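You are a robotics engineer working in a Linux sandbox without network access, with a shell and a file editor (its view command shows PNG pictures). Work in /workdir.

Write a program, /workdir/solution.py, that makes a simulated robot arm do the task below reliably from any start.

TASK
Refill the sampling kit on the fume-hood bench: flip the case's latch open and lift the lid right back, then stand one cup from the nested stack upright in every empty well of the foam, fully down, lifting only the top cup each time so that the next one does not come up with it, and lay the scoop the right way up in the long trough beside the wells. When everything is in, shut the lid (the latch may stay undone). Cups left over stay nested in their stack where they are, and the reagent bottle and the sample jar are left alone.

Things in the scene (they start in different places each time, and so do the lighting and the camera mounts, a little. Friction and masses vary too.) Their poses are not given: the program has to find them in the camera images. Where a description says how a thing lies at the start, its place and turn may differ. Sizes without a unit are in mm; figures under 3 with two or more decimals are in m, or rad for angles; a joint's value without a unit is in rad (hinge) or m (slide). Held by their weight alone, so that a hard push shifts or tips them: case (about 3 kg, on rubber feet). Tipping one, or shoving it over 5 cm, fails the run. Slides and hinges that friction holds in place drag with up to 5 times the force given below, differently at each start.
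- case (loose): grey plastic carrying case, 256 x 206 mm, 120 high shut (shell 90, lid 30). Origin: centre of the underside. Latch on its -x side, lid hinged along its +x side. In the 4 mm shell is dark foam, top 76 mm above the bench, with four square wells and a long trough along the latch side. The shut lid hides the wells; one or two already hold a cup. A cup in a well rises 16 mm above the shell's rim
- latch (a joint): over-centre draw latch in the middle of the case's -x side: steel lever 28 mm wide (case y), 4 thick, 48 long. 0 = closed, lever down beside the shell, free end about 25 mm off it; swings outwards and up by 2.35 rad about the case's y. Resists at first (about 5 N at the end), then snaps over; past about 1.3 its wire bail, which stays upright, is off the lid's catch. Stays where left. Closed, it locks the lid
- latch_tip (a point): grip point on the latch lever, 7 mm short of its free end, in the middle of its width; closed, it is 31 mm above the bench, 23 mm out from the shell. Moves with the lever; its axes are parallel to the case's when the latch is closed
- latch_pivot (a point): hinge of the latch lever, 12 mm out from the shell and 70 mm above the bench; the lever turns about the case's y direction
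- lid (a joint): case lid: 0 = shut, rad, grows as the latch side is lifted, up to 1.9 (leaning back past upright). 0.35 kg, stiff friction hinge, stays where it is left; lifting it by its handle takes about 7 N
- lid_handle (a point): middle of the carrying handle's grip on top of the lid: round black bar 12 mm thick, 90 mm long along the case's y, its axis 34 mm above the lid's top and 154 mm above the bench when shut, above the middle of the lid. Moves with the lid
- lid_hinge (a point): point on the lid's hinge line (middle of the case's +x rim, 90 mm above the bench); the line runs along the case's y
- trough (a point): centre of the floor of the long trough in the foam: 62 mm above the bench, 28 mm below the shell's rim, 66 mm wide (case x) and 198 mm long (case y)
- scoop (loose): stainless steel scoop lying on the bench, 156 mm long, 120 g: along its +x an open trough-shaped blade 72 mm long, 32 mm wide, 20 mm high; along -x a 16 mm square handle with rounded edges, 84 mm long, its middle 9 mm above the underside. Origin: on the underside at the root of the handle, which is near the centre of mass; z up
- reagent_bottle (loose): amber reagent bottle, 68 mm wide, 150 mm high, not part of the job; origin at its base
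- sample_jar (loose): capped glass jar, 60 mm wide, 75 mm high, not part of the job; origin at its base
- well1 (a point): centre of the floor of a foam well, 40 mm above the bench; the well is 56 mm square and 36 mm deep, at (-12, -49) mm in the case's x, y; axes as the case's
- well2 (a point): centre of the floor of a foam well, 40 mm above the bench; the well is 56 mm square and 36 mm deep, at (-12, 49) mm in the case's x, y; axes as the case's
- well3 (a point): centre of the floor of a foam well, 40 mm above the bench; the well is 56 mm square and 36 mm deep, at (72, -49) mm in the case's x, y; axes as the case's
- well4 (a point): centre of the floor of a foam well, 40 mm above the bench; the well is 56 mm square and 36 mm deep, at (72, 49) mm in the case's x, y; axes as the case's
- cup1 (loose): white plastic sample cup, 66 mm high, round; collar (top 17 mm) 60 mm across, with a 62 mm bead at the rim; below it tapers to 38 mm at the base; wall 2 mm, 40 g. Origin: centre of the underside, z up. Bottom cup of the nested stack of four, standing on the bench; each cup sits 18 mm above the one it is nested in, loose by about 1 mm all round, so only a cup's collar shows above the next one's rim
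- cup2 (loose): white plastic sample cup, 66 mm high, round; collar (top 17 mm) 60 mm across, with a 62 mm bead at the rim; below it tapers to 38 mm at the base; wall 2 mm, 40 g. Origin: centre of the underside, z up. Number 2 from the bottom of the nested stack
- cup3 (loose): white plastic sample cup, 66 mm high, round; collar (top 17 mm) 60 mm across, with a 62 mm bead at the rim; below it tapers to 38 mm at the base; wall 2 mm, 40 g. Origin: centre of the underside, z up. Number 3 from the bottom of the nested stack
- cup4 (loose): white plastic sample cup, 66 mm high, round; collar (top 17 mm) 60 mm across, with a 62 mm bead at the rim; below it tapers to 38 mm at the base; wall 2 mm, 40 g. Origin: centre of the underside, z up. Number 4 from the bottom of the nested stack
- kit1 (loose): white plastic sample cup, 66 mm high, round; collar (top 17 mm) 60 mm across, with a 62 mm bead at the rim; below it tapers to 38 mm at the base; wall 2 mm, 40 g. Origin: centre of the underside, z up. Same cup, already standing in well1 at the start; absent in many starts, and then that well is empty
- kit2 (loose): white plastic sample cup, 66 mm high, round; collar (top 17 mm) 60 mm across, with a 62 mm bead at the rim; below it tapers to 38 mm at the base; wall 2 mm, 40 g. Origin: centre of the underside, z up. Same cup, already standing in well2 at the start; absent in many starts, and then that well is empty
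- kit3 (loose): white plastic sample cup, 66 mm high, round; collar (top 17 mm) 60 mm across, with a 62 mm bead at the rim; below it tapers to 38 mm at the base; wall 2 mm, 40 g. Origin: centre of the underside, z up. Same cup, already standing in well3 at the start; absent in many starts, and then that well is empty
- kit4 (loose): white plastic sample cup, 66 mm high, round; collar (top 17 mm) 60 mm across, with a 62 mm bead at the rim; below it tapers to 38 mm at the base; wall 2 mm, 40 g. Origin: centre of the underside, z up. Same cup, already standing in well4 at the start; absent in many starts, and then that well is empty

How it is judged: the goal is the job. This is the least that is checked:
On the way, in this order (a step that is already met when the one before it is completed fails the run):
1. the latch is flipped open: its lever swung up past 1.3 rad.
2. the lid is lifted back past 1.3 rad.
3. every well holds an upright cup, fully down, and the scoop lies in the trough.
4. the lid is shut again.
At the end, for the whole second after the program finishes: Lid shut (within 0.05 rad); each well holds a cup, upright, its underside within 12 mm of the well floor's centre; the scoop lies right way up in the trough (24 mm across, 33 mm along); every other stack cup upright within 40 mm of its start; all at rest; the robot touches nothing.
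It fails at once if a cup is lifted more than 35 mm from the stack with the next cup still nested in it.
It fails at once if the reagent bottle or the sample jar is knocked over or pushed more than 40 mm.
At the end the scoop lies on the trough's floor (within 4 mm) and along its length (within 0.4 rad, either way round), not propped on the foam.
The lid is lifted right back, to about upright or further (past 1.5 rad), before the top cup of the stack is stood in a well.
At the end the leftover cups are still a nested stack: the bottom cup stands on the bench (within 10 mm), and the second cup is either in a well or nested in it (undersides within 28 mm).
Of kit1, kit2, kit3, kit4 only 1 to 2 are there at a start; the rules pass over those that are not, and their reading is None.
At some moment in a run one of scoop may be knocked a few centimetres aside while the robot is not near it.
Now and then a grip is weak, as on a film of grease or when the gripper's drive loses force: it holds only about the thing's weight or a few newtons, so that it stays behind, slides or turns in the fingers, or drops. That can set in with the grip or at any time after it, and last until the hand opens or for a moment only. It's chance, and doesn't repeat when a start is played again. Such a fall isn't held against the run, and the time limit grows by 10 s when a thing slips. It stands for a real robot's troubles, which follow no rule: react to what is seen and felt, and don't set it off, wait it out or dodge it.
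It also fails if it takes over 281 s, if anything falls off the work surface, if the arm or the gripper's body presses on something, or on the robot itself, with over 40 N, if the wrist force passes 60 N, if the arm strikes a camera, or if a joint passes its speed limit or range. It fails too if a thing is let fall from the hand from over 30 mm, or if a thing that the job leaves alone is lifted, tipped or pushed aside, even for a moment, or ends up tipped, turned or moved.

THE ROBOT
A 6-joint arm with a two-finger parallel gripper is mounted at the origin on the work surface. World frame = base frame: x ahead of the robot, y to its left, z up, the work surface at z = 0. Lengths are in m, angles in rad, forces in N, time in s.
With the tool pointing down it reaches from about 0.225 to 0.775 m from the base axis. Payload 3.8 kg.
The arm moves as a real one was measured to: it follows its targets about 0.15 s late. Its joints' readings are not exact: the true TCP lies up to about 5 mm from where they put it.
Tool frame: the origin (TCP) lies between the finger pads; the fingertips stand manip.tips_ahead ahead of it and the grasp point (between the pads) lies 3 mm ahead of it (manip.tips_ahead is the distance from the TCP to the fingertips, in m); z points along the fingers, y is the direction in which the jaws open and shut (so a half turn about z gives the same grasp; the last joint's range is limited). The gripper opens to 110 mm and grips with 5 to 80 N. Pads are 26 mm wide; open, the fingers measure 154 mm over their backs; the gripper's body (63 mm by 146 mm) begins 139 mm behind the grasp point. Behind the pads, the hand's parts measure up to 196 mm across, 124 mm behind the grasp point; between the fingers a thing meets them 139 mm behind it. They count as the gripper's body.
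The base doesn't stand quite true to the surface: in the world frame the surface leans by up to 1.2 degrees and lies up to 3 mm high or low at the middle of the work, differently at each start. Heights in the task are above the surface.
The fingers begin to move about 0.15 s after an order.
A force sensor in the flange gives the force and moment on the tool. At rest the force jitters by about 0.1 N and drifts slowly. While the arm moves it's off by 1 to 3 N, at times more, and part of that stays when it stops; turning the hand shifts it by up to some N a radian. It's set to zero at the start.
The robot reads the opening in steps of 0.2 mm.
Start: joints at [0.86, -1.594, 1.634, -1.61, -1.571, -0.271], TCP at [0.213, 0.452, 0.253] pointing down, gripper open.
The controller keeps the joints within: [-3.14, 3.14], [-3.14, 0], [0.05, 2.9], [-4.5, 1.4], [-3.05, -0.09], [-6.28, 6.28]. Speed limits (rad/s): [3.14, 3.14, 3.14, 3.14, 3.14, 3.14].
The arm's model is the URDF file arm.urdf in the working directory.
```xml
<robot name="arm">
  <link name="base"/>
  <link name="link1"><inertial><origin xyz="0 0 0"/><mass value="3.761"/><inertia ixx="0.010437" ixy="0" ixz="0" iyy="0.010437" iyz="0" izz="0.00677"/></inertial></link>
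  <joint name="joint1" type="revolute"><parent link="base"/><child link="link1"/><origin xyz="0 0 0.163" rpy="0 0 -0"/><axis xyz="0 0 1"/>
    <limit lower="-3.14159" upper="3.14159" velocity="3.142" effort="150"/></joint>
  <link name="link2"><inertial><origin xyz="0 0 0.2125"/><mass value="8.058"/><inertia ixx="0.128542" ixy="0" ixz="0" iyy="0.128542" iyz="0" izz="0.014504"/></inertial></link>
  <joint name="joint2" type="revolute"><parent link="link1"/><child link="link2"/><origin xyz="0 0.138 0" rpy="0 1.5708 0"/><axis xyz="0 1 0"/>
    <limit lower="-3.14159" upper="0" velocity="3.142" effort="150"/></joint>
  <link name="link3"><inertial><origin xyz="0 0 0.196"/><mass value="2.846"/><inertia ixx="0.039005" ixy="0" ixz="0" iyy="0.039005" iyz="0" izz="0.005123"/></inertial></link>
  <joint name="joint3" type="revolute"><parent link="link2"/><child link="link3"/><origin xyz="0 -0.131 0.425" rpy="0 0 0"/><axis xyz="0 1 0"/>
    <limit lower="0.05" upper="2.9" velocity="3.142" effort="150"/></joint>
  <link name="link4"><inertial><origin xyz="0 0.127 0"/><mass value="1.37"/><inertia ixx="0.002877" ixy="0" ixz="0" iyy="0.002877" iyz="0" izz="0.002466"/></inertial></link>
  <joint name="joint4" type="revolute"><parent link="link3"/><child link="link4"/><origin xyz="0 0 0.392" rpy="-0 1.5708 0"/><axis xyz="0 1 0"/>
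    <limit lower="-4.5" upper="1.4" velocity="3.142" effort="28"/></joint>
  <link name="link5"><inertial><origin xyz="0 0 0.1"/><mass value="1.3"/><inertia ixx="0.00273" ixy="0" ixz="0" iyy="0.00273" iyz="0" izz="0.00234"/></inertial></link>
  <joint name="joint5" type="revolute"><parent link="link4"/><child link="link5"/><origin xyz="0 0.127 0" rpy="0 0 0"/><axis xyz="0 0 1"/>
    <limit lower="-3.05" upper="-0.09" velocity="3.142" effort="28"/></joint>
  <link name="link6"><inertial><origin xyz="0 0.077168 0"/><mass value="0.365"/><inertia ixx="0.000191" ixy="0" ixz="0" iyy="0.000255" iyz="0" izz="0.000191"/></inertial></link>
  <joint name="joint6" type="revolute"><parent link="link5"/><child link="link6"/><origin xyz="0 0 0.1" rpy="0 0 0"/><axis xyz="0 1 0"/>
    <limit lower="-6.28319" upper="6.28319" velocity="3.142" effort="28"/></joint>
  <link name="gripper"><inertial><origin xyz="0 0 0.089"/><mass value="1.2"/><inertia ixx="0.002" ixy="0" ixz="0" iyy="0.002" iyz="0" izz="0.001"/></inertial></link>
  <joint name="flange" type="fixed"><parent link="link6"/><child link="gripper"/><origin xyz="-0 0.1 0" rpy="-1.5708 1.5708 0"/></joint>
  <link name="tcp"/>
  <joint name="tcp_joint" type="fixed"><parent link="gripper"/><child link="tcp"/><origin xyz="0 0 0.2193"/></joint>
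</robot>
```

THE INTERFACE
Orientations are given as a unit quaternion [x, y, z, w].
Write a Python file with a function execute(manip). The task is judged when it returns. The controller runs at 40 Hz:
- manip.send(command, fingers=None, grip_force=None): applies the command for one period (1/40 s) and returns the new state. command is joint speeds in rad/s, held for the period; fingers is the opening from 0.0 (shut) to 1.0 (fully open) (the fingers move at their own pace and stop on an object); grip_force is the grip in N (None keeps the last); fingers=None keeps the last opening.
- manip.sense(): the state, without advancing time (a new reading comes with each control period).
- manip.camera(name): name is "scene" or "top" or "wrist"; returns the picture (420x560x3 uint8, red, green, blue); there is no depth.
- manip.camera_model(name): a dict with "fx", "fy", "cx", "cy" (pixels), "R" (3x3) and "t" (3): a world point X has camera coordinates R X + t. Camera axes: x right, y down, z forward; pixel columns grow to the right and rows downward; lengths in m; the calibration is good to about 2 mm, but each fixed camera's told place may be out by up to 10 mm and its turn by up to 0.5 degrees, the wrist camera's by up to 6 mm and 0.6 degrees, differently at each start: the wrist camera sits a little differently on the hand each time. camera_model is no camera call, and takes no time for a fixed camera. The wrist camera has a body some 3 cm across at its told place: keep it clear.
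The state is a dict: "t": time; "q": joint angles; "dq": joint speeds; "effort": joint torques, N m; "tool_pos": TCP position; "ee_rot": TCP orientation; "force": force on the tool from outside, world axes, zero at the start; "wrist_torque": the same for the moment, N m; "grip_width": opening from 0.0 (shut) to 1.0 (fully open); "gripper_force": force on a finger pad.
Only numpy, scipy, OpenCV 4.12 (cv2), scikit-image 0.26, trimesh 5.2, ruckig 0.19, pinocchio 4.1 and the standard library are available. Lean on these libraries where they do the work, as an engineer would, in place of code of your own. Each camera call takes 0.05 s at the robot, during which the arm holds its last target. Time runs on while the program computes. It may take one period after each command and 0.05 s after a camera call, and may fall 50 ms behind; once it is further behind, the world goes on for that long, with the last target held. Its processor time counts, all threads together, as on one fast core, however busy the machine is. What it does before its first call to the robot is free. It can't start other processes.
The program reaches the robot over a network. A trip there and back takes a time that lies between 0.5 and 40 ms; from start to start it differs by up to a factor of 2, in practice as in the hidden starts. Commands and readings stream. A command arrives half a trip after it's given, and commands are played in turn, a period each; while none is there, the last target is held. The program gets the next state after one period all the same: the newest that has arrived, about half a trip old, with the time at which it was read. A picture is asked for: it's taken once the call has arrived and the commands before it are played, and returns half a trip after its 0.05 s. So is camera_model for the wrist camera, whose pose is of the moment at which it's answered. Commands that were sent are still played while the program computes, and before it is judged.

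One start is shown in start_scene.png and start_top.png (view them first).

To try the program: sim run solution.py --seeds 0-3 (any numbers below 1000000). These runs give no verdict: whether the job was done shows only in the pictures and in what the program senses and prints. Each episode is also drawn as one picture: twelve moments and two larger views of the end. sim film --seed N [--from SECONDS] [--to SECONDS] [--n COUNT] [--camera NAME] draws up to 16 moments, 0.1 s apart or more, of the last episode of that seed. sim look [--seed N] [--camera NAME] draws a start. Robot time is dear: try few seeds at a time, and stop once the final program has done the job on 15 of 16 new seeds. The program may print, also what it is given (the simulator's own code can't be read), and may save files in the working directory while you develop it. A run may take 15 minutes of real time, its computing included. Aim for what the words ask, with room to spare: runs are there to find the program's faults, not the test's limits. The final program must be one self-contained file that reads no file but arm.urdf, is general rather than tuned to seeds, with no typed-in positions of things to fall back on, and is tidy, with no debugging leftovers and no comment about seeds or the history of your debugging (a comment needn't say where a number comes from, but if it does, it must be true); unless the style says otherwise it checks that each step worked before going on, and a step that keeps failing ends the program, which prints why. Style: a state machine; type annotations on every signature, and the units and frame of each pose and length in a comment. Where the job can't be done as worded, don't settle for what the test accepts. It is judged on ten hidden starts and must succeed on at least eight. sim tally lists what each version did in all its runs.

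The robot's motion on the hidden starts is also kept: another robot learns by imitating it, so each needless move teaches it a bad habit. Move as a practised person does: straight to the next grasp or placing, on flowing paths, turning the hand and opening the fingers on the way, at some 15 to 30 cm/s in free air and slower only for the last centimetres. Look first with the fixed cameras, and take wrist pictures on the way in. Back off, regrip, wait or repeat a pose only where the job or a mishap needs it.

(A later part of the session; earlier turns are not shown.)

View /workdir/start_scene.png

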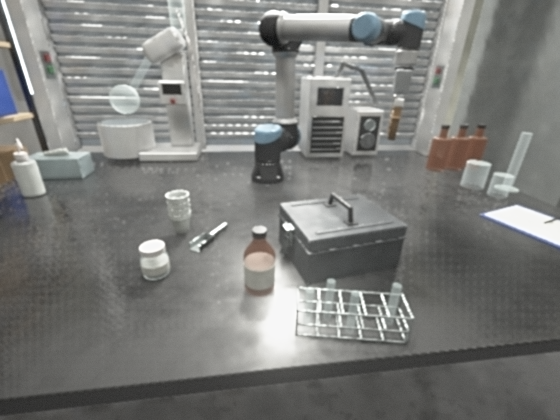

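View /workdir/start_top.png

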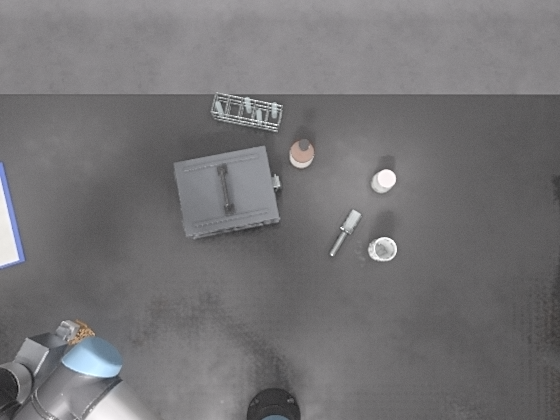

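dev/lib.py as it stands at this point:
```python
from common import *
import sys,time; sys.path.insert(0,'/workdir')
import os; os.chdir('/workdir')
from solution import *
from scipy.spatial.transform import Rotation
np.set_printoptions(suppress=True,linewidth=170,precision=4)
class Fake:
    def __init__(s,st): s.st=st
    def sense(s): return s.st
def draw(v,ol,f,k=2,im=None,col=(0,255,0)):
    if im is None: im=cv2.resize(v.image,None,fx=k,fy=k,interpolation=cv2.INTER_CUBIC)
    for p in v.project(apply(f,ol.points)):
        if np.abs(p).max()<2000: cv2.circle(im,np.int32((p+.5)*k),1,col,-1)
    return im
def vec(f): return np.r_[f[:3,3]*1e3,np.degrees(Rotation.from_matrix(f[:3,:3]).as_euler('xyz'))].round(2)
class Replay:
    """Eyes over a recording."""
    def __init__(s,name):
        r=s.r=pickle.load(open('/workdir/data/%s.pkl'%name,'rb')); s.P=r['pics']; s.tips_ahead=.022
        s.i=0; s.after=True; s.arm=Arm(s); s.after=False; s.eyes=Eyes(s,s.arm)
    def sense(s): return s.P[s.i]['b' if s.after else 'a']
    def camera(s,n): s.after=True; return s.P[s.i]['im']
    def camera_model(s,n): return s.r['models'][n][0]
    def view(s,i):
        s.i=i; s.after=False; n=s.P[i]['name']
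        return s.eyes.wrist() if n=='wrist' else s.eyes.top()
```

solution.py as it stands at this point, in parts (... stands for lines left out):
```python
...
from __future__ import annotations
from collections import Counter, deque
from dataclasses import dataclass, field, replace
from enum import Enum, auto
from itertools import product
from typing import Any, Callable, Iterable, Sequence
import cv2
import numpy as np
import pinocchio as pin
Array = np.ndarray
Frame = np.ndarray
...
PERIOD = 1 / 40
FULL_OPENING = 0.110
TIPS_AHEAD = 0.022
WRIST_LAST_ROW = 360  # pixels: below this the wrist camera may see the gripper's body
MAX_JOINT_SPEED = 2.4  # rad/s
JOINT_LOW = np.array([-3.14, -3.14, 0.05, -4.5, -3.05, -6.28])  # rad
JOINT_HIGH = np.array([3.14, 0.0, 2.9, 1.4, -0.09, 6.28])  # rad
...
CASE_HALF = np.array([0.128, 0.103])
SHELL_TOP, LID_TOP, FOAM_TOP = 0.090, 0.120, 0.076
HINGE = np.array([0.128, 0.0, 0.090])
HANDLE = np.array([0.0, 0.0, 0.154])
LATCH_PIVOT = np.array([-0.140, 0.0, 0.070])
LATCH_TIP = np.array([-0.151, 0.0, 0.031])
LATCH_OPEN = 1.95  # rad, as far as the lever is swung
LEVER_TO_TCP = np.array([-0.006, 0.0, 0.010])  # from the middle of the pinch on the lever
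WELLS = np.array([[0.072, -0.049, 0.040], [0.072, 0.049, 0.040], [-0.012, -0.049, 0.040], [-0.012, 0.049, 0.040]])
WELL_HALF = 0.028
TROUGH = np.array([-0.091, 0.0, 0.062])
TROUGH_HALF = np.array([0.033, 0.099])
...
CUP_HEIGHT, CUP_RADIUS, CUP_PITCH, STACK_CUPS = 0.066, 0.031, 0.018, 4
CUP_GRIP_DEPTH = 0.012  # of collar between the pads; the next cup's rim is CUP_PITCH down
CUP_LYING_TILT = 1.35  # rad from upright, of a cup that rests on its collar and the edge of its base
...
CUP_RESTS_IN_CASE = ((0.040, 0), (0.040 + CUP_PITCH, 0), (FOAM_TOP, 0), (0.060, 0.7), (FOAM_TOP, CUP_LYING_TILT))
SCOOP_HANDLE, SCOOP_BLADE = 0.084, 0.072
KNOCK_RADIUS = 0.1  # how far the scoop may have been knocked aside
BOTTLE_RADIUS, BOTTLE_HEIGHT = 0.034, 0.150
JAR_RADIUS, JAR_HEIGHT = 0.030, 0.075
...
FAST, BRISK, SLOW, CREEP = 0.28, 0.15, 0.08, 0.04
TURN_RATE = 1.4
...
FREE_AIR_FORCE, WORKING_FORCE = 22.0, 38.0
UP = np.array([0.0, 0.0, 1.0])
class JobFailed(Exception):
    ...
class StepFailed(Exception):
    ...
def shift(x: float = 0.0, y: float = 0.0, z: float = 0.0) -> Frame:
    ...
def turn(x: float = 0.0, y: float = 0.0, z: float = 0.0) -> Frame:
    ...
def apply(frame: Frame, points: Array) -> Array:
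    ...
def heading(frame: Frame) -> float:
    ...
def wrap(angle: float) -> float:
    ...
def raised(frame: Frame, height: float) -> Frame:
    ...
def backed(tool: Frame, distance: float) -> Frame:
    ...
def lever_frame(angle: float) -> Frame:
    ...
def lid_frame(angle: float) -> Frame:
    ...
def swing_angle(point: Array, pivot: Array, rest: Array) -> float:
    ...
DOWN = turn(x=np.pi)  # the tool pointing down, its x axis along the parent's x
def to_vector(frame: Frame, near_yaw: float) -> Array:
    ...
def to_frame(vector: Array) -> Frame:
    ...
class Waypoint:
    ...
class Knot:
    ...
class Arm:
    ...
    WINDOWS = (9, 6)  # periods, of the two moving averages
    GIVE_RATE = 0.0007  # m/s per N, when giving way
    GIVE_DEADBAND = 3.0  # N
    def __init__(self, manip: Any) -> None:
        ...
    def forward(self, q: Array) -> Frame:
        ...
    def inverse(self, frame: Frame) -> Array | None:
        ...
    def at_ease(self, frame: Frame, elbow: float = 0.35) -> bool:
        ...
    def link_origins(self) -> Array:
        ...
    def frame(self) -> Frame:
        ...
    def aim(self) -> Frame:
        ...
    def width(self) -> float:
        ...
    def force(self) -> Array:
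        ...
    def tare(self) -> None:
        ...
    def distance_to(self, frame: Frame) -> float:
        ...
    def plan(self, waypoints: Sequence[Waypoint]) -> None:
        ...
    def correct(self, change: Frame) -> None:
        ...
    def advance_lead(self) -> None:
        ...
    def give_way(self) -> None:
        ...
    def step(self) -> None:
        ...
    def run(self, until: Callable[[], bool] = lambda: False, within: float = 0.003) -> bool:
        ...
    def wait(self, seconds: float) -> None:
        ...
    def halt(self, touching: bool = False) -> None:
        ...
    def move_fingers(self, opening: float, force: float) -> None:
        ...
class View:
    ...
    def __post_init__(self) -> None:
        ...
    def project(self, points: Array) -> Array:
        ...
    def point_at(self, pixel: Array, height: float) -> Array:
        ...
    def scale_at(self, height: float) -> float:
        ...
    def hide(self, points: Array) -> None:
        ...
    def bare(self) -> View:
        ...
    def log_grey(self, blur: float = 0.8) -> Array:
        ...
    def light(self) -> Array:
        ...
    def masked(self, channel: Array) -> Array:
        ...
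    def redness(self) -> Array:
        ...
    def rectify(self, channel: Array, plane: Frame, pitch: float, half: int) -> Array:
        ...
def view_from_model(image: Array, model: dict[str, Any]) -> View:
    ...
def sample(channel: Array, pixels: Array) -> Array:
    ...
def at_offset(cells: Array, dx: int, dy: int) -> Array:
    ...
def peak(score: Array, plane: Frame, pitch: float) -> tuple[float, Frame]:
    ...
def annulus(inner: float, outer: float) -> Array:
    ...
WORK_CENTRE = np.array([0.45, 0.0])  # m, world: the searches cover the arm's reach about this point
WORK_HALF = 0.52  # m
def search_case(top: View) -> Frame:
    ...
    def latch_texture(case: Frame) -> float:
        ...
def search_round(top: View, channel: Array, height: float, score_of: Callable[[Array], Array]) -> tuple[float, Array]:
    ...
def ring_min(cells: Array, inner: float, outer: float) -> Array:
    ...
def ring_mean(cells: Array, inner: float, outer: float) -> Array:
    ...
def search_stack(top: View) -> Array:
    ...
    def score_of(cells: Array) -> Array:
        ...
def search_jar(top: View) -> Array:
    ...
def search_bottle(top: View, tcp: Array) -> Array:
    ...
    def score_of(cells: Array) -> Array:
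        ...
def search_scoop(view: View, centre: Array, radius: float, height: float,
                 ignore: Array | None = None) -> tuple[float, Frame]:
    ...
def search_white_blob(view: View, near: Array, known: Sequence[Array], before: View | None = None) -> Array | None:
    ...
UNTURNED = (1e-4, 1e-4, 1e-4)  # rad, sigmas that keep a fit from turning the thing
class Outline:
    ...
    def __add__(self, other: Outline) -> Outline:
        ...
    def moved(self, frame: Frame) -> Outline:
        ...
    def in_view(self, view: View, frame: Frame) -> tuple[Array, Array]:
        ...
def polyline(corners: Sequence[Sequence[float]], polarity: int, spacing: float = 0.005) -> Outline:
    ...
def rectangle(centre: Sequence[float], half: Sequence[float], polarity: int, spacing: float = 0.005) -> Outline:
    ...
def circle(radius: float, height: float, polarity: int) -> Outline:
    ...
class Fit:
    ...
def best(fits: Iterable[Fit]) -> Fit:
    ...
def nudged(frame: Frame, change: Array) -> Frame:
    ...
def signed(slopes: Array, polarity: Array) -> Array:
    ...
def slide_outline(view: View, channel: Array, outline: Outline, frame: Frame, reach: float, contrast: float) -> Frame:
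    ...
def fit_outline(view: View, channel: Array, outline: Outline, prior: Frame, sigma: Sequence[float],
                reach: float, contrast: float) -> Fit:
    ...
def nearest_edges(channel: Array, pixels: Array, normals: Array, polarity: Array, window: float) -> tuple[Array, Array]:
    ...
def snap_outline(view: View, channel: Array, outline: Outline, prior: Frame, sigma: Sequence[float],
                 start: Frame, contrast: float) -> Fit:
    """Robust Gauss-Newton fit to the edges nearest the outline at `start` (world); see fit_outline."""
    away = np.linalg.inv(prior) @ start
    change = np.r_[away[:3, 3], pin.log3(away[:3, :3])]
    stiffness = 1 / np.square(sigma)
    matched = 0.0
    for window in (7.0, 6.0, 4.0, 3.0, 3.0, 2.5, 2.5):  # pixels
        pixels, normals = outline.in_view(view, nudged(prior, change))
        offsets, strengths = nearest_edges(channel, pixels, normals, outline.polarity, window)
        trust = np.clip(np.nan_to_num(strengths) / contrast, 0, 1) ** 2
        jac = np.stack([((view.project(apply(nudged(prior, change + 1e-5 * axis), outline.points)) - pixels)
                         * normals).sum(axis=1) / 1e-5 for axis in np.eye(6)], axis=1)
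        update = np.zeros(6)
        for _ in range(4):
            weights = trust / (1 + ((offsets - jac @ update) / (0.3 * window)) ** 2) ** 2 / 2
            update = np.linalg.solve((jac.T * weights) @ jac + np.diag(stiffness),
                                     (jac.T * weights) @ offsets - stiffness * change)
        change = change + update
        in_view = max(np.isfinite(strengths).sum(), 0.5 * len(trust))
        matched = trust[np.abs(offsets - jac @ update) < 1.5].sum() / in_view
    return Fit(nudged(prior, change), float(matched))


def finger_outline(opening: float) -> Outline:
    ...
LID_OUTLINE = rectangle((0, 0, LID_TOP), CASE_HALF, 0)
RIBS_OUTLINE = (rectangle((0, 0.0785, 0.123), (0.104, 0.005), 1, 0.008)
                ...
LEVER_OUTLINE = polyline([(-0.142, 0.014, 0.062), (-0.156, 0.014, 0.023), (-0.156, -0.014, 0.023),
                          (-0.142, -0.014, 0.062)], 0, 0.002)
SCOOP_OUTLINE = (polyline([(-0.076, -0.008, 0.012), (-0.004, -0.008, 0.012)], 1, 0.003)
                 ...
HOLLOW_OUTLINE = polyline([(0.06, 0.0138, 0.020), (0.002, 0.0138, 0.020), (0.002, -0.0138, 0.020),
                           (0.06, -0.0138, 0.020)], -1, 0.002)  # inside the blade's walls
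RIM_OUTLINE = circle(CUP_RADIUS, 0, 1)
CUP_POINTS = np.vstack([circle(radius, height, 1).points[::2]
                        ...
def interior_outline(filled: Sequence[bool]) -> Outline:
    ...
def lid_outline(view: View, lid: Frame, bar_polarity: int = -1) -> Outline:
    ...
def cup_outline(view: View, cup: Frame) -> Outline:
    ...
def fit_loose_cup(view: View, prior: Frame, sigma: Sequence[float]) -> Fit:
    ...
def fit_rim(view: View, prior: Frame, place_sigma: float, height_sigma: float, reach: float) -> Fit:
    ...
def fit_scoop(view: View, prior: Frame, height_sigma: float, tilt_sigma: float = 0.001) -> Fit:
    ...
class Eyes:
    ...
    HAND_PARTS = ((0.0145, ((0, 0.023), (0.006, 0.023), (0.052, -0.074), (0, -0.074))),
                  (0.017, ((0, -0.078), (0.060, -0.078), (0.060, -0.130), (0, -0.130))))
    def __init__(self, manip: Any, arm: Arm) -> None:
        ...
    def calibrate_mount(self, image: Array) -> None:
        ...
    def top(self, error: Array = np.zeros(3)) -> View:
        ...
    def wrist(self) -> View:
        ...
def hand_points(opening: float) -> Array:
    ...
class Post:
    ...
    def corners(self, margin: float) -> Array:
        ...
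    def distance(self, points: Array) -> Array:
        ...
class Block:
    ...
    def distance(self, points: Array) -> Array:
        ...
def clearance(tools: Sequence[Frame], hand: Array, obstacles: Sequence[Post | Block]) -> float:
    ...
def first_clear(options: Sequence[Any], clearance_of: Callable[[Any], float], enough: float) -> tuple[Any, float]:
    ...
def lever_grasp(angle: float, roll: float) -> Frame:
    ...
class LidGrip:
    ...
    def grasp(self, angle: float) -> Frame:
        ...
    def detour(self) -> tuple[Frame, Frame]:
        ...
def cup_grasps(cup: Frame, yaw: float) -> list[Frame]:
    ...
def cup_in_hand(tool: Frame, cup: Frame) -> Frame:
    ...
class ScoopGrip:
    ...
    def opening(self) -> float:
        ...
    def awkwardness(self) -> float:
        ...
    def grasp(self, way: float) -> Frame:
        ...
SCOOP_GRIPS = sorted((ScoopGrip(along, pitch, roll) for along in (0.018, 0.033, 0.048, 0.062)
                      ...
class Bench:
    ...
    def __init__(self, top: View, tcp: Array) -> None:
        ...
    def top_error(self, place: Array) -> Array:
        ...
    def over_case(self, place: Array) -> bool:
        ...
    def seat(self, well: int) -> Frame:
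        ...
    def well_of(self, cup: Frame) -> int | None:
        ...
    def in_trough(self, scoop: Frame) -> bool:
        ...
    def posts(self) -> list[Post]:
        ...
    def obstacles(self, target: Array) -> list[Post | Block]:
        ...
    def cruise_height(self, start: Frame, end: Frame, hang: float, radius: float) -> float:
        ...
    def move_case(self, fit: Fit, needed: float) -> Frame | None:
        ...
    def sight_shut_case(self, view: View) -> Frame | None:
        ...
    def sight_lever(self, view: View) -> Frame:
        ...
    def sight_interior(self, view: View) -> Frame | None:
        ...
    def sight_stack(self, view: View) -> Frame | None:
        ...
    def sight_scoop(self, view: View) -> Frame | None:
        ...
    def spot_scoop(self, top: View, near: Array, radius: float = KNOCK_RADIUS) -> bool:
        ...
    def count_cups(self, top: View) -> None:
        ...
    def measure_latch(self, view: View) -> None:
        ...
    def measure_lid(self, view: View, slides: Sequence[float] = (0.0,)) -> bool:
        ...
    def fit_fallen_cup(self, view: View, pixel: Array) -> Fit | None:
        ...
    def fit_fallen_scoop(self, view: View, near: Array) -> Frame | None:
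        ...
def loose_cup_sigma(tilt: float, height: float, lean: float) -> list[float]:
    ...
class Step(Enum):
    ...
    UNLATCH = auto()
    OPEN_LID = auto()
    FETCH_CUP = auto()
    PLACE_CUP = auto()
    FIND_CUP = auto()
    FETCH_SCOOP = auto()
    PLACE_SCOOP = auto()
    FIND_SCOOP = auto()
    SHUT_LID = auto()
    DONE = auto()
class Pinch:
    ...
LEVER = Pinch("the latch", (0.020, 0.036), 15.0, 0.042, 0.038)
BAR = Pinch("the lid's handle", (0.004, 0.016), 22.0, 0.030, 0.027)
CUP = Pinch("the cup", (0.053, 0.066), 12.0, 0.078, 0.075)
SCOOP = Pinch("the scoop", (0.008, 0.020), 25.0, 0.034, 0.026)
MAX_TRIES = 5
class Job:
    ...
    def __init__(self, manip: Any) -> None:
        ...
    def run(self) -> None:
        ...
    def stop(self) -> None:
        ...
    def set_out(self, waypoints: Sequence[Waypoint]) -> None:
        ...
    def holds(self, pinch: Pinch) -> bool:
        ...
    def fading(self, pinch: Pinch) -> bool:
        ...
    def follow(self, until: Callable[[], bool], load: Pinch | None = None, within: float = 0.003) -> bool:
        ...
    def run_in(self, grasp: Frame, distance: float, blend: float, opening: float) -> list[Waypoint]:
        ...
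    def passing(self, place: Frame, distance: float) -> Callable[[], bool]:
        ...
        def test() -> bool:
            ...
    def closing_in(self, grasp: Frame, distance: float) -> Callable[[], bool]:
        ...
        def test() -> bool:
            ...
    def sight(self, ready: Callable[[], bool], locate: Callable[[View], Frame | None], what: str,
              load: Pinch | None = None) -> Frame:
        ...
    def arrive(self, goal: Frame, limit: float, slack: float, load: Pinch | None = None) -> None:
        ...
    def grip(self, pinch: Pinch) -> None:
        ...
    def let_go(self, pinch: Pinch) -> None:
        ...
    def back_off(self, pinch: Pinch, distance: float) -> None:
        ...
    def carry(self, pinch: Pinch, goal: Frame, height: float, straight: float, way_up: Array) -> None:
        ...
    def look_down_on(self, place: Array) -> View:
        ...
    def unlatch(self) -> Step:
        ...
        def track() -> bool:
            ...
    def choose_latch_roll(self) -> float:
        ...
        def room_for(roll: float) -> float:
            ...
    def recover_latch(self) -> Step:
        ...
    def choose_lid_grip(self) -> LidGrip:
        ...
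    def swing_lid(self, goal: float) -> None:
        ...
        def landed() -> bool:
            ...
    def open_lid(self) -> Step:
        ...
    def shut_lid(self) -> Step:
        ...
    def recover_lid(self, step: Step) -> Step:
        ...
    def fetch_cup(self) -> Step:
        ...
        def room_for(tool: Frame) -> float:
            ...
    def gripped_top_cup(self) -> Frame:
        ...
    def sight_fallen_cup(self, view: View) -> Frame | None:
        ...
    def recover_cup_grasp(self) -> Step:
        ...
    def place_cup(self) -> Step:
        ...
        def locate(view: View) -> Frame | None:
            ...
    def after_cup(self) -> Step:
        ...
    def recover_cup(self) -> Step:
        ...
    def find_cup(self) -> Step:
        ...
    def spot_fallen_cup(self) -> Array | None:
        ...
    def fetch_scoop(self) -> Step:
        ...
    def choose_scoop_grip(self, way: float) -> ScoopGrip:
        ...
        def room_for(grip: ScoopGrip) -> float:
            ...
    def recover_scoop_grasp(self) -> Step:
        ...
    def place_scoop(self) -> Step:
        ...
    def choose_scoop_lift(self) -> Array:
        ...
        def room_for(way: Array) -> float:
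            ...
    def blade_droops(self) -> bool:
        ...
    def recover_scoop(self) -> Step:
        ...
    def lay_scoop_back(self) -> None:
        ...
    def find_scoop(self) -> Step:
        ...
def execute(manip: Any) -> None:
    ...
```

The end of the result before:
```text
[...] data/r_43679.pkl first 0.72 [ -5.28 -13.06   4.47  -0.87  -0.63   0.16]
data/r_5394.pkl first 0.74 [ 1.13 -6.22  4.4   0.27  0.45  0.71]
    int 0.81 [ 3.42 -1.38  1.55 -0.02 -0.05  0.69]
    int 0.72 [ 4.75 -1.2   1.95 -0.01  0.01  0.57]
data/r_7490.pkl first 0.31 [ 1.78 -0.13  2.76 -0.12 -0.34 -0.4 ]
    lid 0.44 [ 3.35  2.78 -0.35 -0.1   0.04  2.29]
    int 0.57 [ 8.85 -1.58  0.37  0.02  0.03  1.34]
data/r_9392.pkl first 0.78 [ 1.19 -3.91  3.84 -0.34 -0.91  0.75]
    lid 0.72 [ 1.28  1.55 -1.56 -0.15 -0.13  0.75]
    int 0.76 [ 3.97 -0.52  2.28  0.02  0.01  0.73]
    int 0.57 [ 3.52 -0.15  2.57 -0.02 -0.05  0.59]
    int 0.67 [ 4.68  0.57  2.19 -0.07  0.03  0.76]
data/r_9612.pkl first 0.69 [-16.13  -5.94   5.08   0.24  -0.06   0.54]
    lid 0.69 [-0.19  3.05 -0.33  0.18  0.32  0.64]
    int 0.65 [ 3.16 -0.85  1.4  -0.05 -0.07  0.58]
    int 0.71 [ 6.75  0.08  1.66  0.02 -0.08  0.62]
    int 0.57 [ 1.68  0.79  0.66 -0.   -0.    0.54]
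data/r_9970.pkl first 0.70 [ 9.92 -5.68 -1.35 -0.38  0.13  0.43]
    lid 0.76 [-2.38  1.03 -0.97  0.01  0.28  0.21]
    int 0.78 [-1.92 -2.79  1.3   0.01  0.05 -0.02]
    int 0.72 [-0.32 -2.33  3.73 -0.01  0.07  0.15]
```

```bash
cd /workdir/dev; cat > t40.py <<'E'
from lib import *
S=pickle.load(open('data/fits.pkl','rb')); ims=[]
for k,f,v,c,fl,c0 in S:
    if k=='first' and ('7490' in f or '19025' in f): ims.append(draw(v,lid_outline(v,c),c))
    if k=='lid' and '7490' in f: ims.append(draw(v,lid_outline(v,c),c))
R=Replay('r_7490'); v=R.view(3); c=[s[3] for s in S if s[0]=='lid' and '7490' in s[1]][0]; ims.append(draw(v,lid_outline(v,c),c))
cv2.imwrite('pics/t.png',cv2.resize(np.vstack([np.hstack(ims[:2]),np.hstack(ims[2:])])[...,::-1],None,fx=.85,fy=.85))
import glob
for f in sorted(glob.glob('data/r_*.pkl')):
    R=Replay(f[5:-4]); p=R.P[2]; a=R.arm; A,B=a.forward(np.array(p['a']['q'])),a.forward(np.array(p['b']['q'])); dt=p['b']['t']-p['a']['t']
    print(f,round(p['a']['t'],2),'dt %.3f'%dt,'v %.2f'%(np.linalg.norm((A-B)[:3,3])/dt),'w',(pin.log3(B[:3,:3]@A[:3,:3].T)/dt).round(2), 'median',np.median(p['im']))
E
python3 t40.py
```

View /workdir/pics/t.png

```text
data/r_11411.pkl 1.93 dt 0.058 v 0.27 w [ 0.08  0.01 -1.15] median 102.0
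data/r_16262.pkl 1.93 dt 0.050 v 0.24 w [ 0.08 -0.   -1.33] median 102.0
data/r_19025.pkl 2.42 dt 0.050 v 0.27 w [ 0.09  0.   -1.14] median 99.0
data/r_19529.pkl 2.21 dt 0.058 v 0.27 w [ 0.09  0.02 -1.09] median 108.0
data/r_21696.pkl 2.36 dt 0.050 v 0.27 w [ 0.14 -0.14 -1.02] median 106.0
data/r_29371.pkl 2.01 dt 0.058 v 0.26 w [ 0.09  0.02 -1.17] median 103.0
data/r_30179.pkl 2.42 dt 0.050 v 0.27 w [ 0.1  -0.   -1.16] median 113.0
data/r_384.pkl 2.16 dt 0.050 v 0.27 w [ 0.08  0.02 -1.06] median 103.0
data/r_43505.pkl 2.26 dt 0.050 v 0.27 w [ 0.12 -0.09 -1.06] median 111.0
data/r_43679.pkl 1.71 dt 0.050 v 0.24 w [ 0.09  0.01 -1.35] median 105.0
data/r_5394.pkl 1.59 dt 0.058 v 0.24 w [ 0.07 -0.   -1.36] median 103.0
data/r_7490.pkl 1.59 dt 0.050 v 0.26 w [ 0.08  0.03 -1.33] median 101.0
data/r_9392.pkl 2.35 dt 0.058 v 0.27 w [ 0.09  0.   -1.13] median 97.0
data/r_9612.pkl 1.49 dt 0.058 v 0.26 w [ 0.07  0.03 -1.34] median 116.0
data/r_9970.pkl 1.93 dt 0.050 v 0.27 w [ 0.08  0.01 -1.24] median 113.0
```

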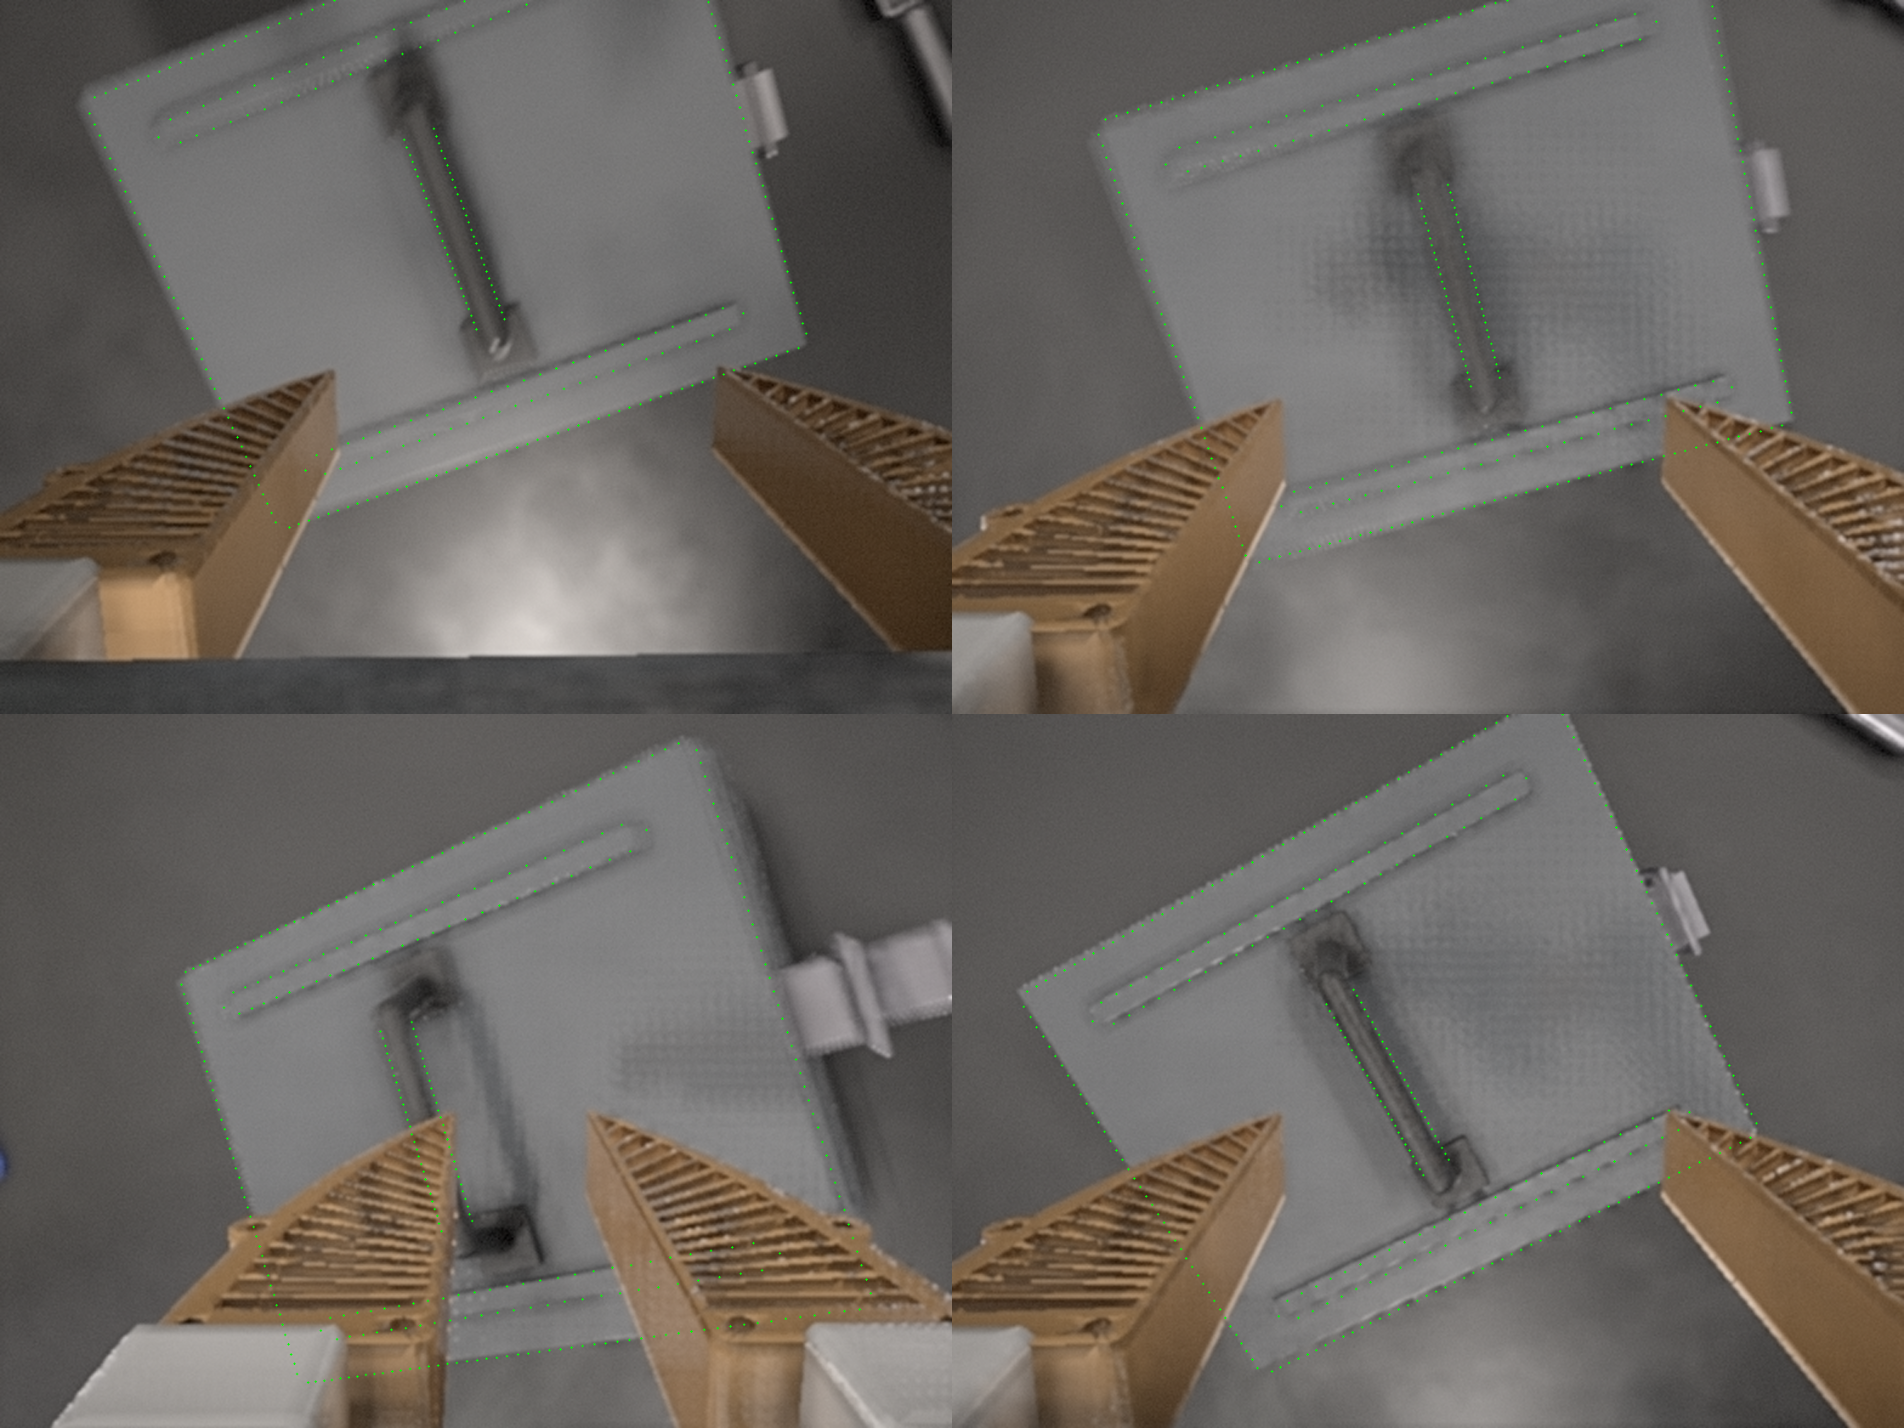

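```bash
cd /workdir/dev; cat > t41.py <<'E'
from lib import *
import solution as SS, inspect
S=pickle.load(open('data/fits.pkl','rb'))
src=inspect.getsource(SS.snap_outline).replace('(7.0, 6.0, 4.0, 3.0, 3.0, 2.5, 2.5)','WINDOWS'); exec(src,SS.__dict__)
def trial(kind,fn,n=6):
    rng=np.random.default_rng(0); ok=[];ms=[];bad=[];t=0
    for k,f,v,c,fl,c0 in S:
        if k!=kind or '7490' in f or '19025' in f: continue
        ch=v.light() if k=='int' else v.log_grey()
        for _ in range(n):
            e={'first':[.016,.016,.011,.02,.02,.025],'lid':[.006,.006,.004,.005,.005,.03],'int':[.014,.008,.004,.005,.005,.03]}[k]
            p=nudged(c,rng.uniform(-1,1,6)*e); ol=interior_outline(fl) if k=='int' else lid_outline(v,p)
            sig,reach,con={'first':([.01,.01,.008,.01,.01,.02],.025,.07),'lid':([.004,.004,.003,.005,.005,.015],.01,.07),'int':([.006,.006,.002,.004,.004,.02],.018,.15)}[k]
            t0=time.time(); fit=fn(v,ch,ol,p,sig,reach,con); t+=time.time()-t0
            d=np.linalg.norm((fit.frame-c)@[0,0,.1,1]); ok.append(d<.0025)
            if not ok[-1]: bad.append((round(fit.matched,2),round(d*1e3)))
    print(' ',kind,'ok %.2f'%np.mean(ok),'ms %.0f'%(1e3*t/len(ok)),sorted(bad)[::-1][:8])
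def two(v,ch,ol,p,sig,reach,con):
    f=fit_outline(v,ch,ol,p,sig,reach,con)
    if f.matched<.6:
        for dz,dy in ((1,0),(-1,0),(0,1),(0,-1)):
            q=nudged(p,np.array([0,0,dz*sig[2],0,0,dy*sig[5]]))
            f=best([f,SS.snap_outline(v,ch,ol,p,sig,slide_outline(v,ch,ol,q,reach,con),con)])
            if f.matched>.6: break
    return f
for W in ((7,6,4,3,3,2.5,2.5),(12,9,6,4,3,2.5,2.5),(16,12,8,5,3,2.5,2.5)):
    SS.WINDOWS=W
    for name,fn in (('plain',fit_outline),('multi',two)):
        print(W,name)
        for k in ('first','lid','int'): trial(k,fn,6 if k!='int' else 3)
E
OMP_NUM_THREADS=1 python3 t41.py
```

```text
(7, 6, 4, 3, 3, 2.5, 2.5) plain
  first ok 0.80 ms 98 [(0.54, 10), (0.54, 6), (0.53, 13), (0.48, 15), (0.47, 9), (0.47, 9), (0.46, 7), (0.44, 8)]
  lid ok 0.85 ms 43 [(0.71, 5), (0.71, 5), (0.67, 5), (0.67, 5), (0.64, 4), (0.64, 4), (0.61, 4), (0.59, 4)]
  int ok 0.95 ms 61 [(0.55, 4), (0.52, 3), (0.52, 3), (0.51, 8), (0.5, 4), (0.36, 6)]
(7, 6, 4, 3, 3, 2.5, 2.5) multi
  first ok 0.99 ms 119 [(0.38, 12)]
  lid ok 0.89 ms 50 [(0.71, 5), (0.71, 5), (0.67, 5), (0.67, 5), (0.64, 4), (0.64, 4), (0.64, 4), (0.61, 4)]
  int ok 0.97 ms 110 [(0.56, 4), (0.53, 8), (0.53, 4)]
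(12, 9, 6, 4, 3, 2.5, 2.5) plain
  first ok 0.89 ms 102 [(0.54, 19), (0.49, 10), (0.48, 8), (0.44, 5), (0.43, 5), (0.41, 13), (0.38, 12), (0.37, 12)]
  lid ok 0.77 ms 46 [(0.71, 3), (0.7, 5), (0.69, 5), (0.69, 5), (0.69, 5), (0.68, 5), (0.68, 5), (0.68, 5)]
  int ok 0.97 ms 61 [(0.54, 4), (0.53, 8), (0.53, 4), (0.52, 5)]
(12, 9, 6, 4, 3, 2.5, 2.5) multi
  first ok 1.00 ms 114 []
  lid ok 0.79 ms 48 [(0.71, 3), (0.7, 5), (0.69, 5), (0.69, 5), (0.69, 5), (0.68, 5), (0.68, 5), (0.68, 5)]
  int ok 0.97 ms 112 [(0.55, 4), (0.54, 5), (0.53, 8), (0.53, 4)]
(16, 12, 8, 5, 3, 2.5, 2.5) plain
  first ok 0.93 ms 102 [(0.54, 10), (0.52, 19), (0.44, 19), (0.43, 19), (0.35, 20), (0.31, 41), (0.27, 21)]
  lid ok 0.70 ms 49 [(0.72, 5), (0.71, 5), (0.71, 5), (0.71, 3), (0.7, 5), (0.7, 5), (0.69, 5), (0.68, 5)]
  int ok 0.95 ms 65 [(0.53, 5), (0.53, 4), (0.53, 4), (0.51, 8), (0.44, 7), (0.39, 5)]
(16, 12, 8, 5, 3, 2.5, 2.5) multi
  first ok 1.00 ms 114 []
  lid ok 0.71 ms 54 [(0.72, 5), (0.71, 5), (0.71, 5), (0.71, 3), (0.7, 5), (0.7, 5), (0.69, 5), (0.68, 5)]
  int ok 0.95 ms 127 [(0.54, 5), (0.54, 4), (0.53, 4), (0.51, 8), (0.44, 7), (0.39, 5)]
```

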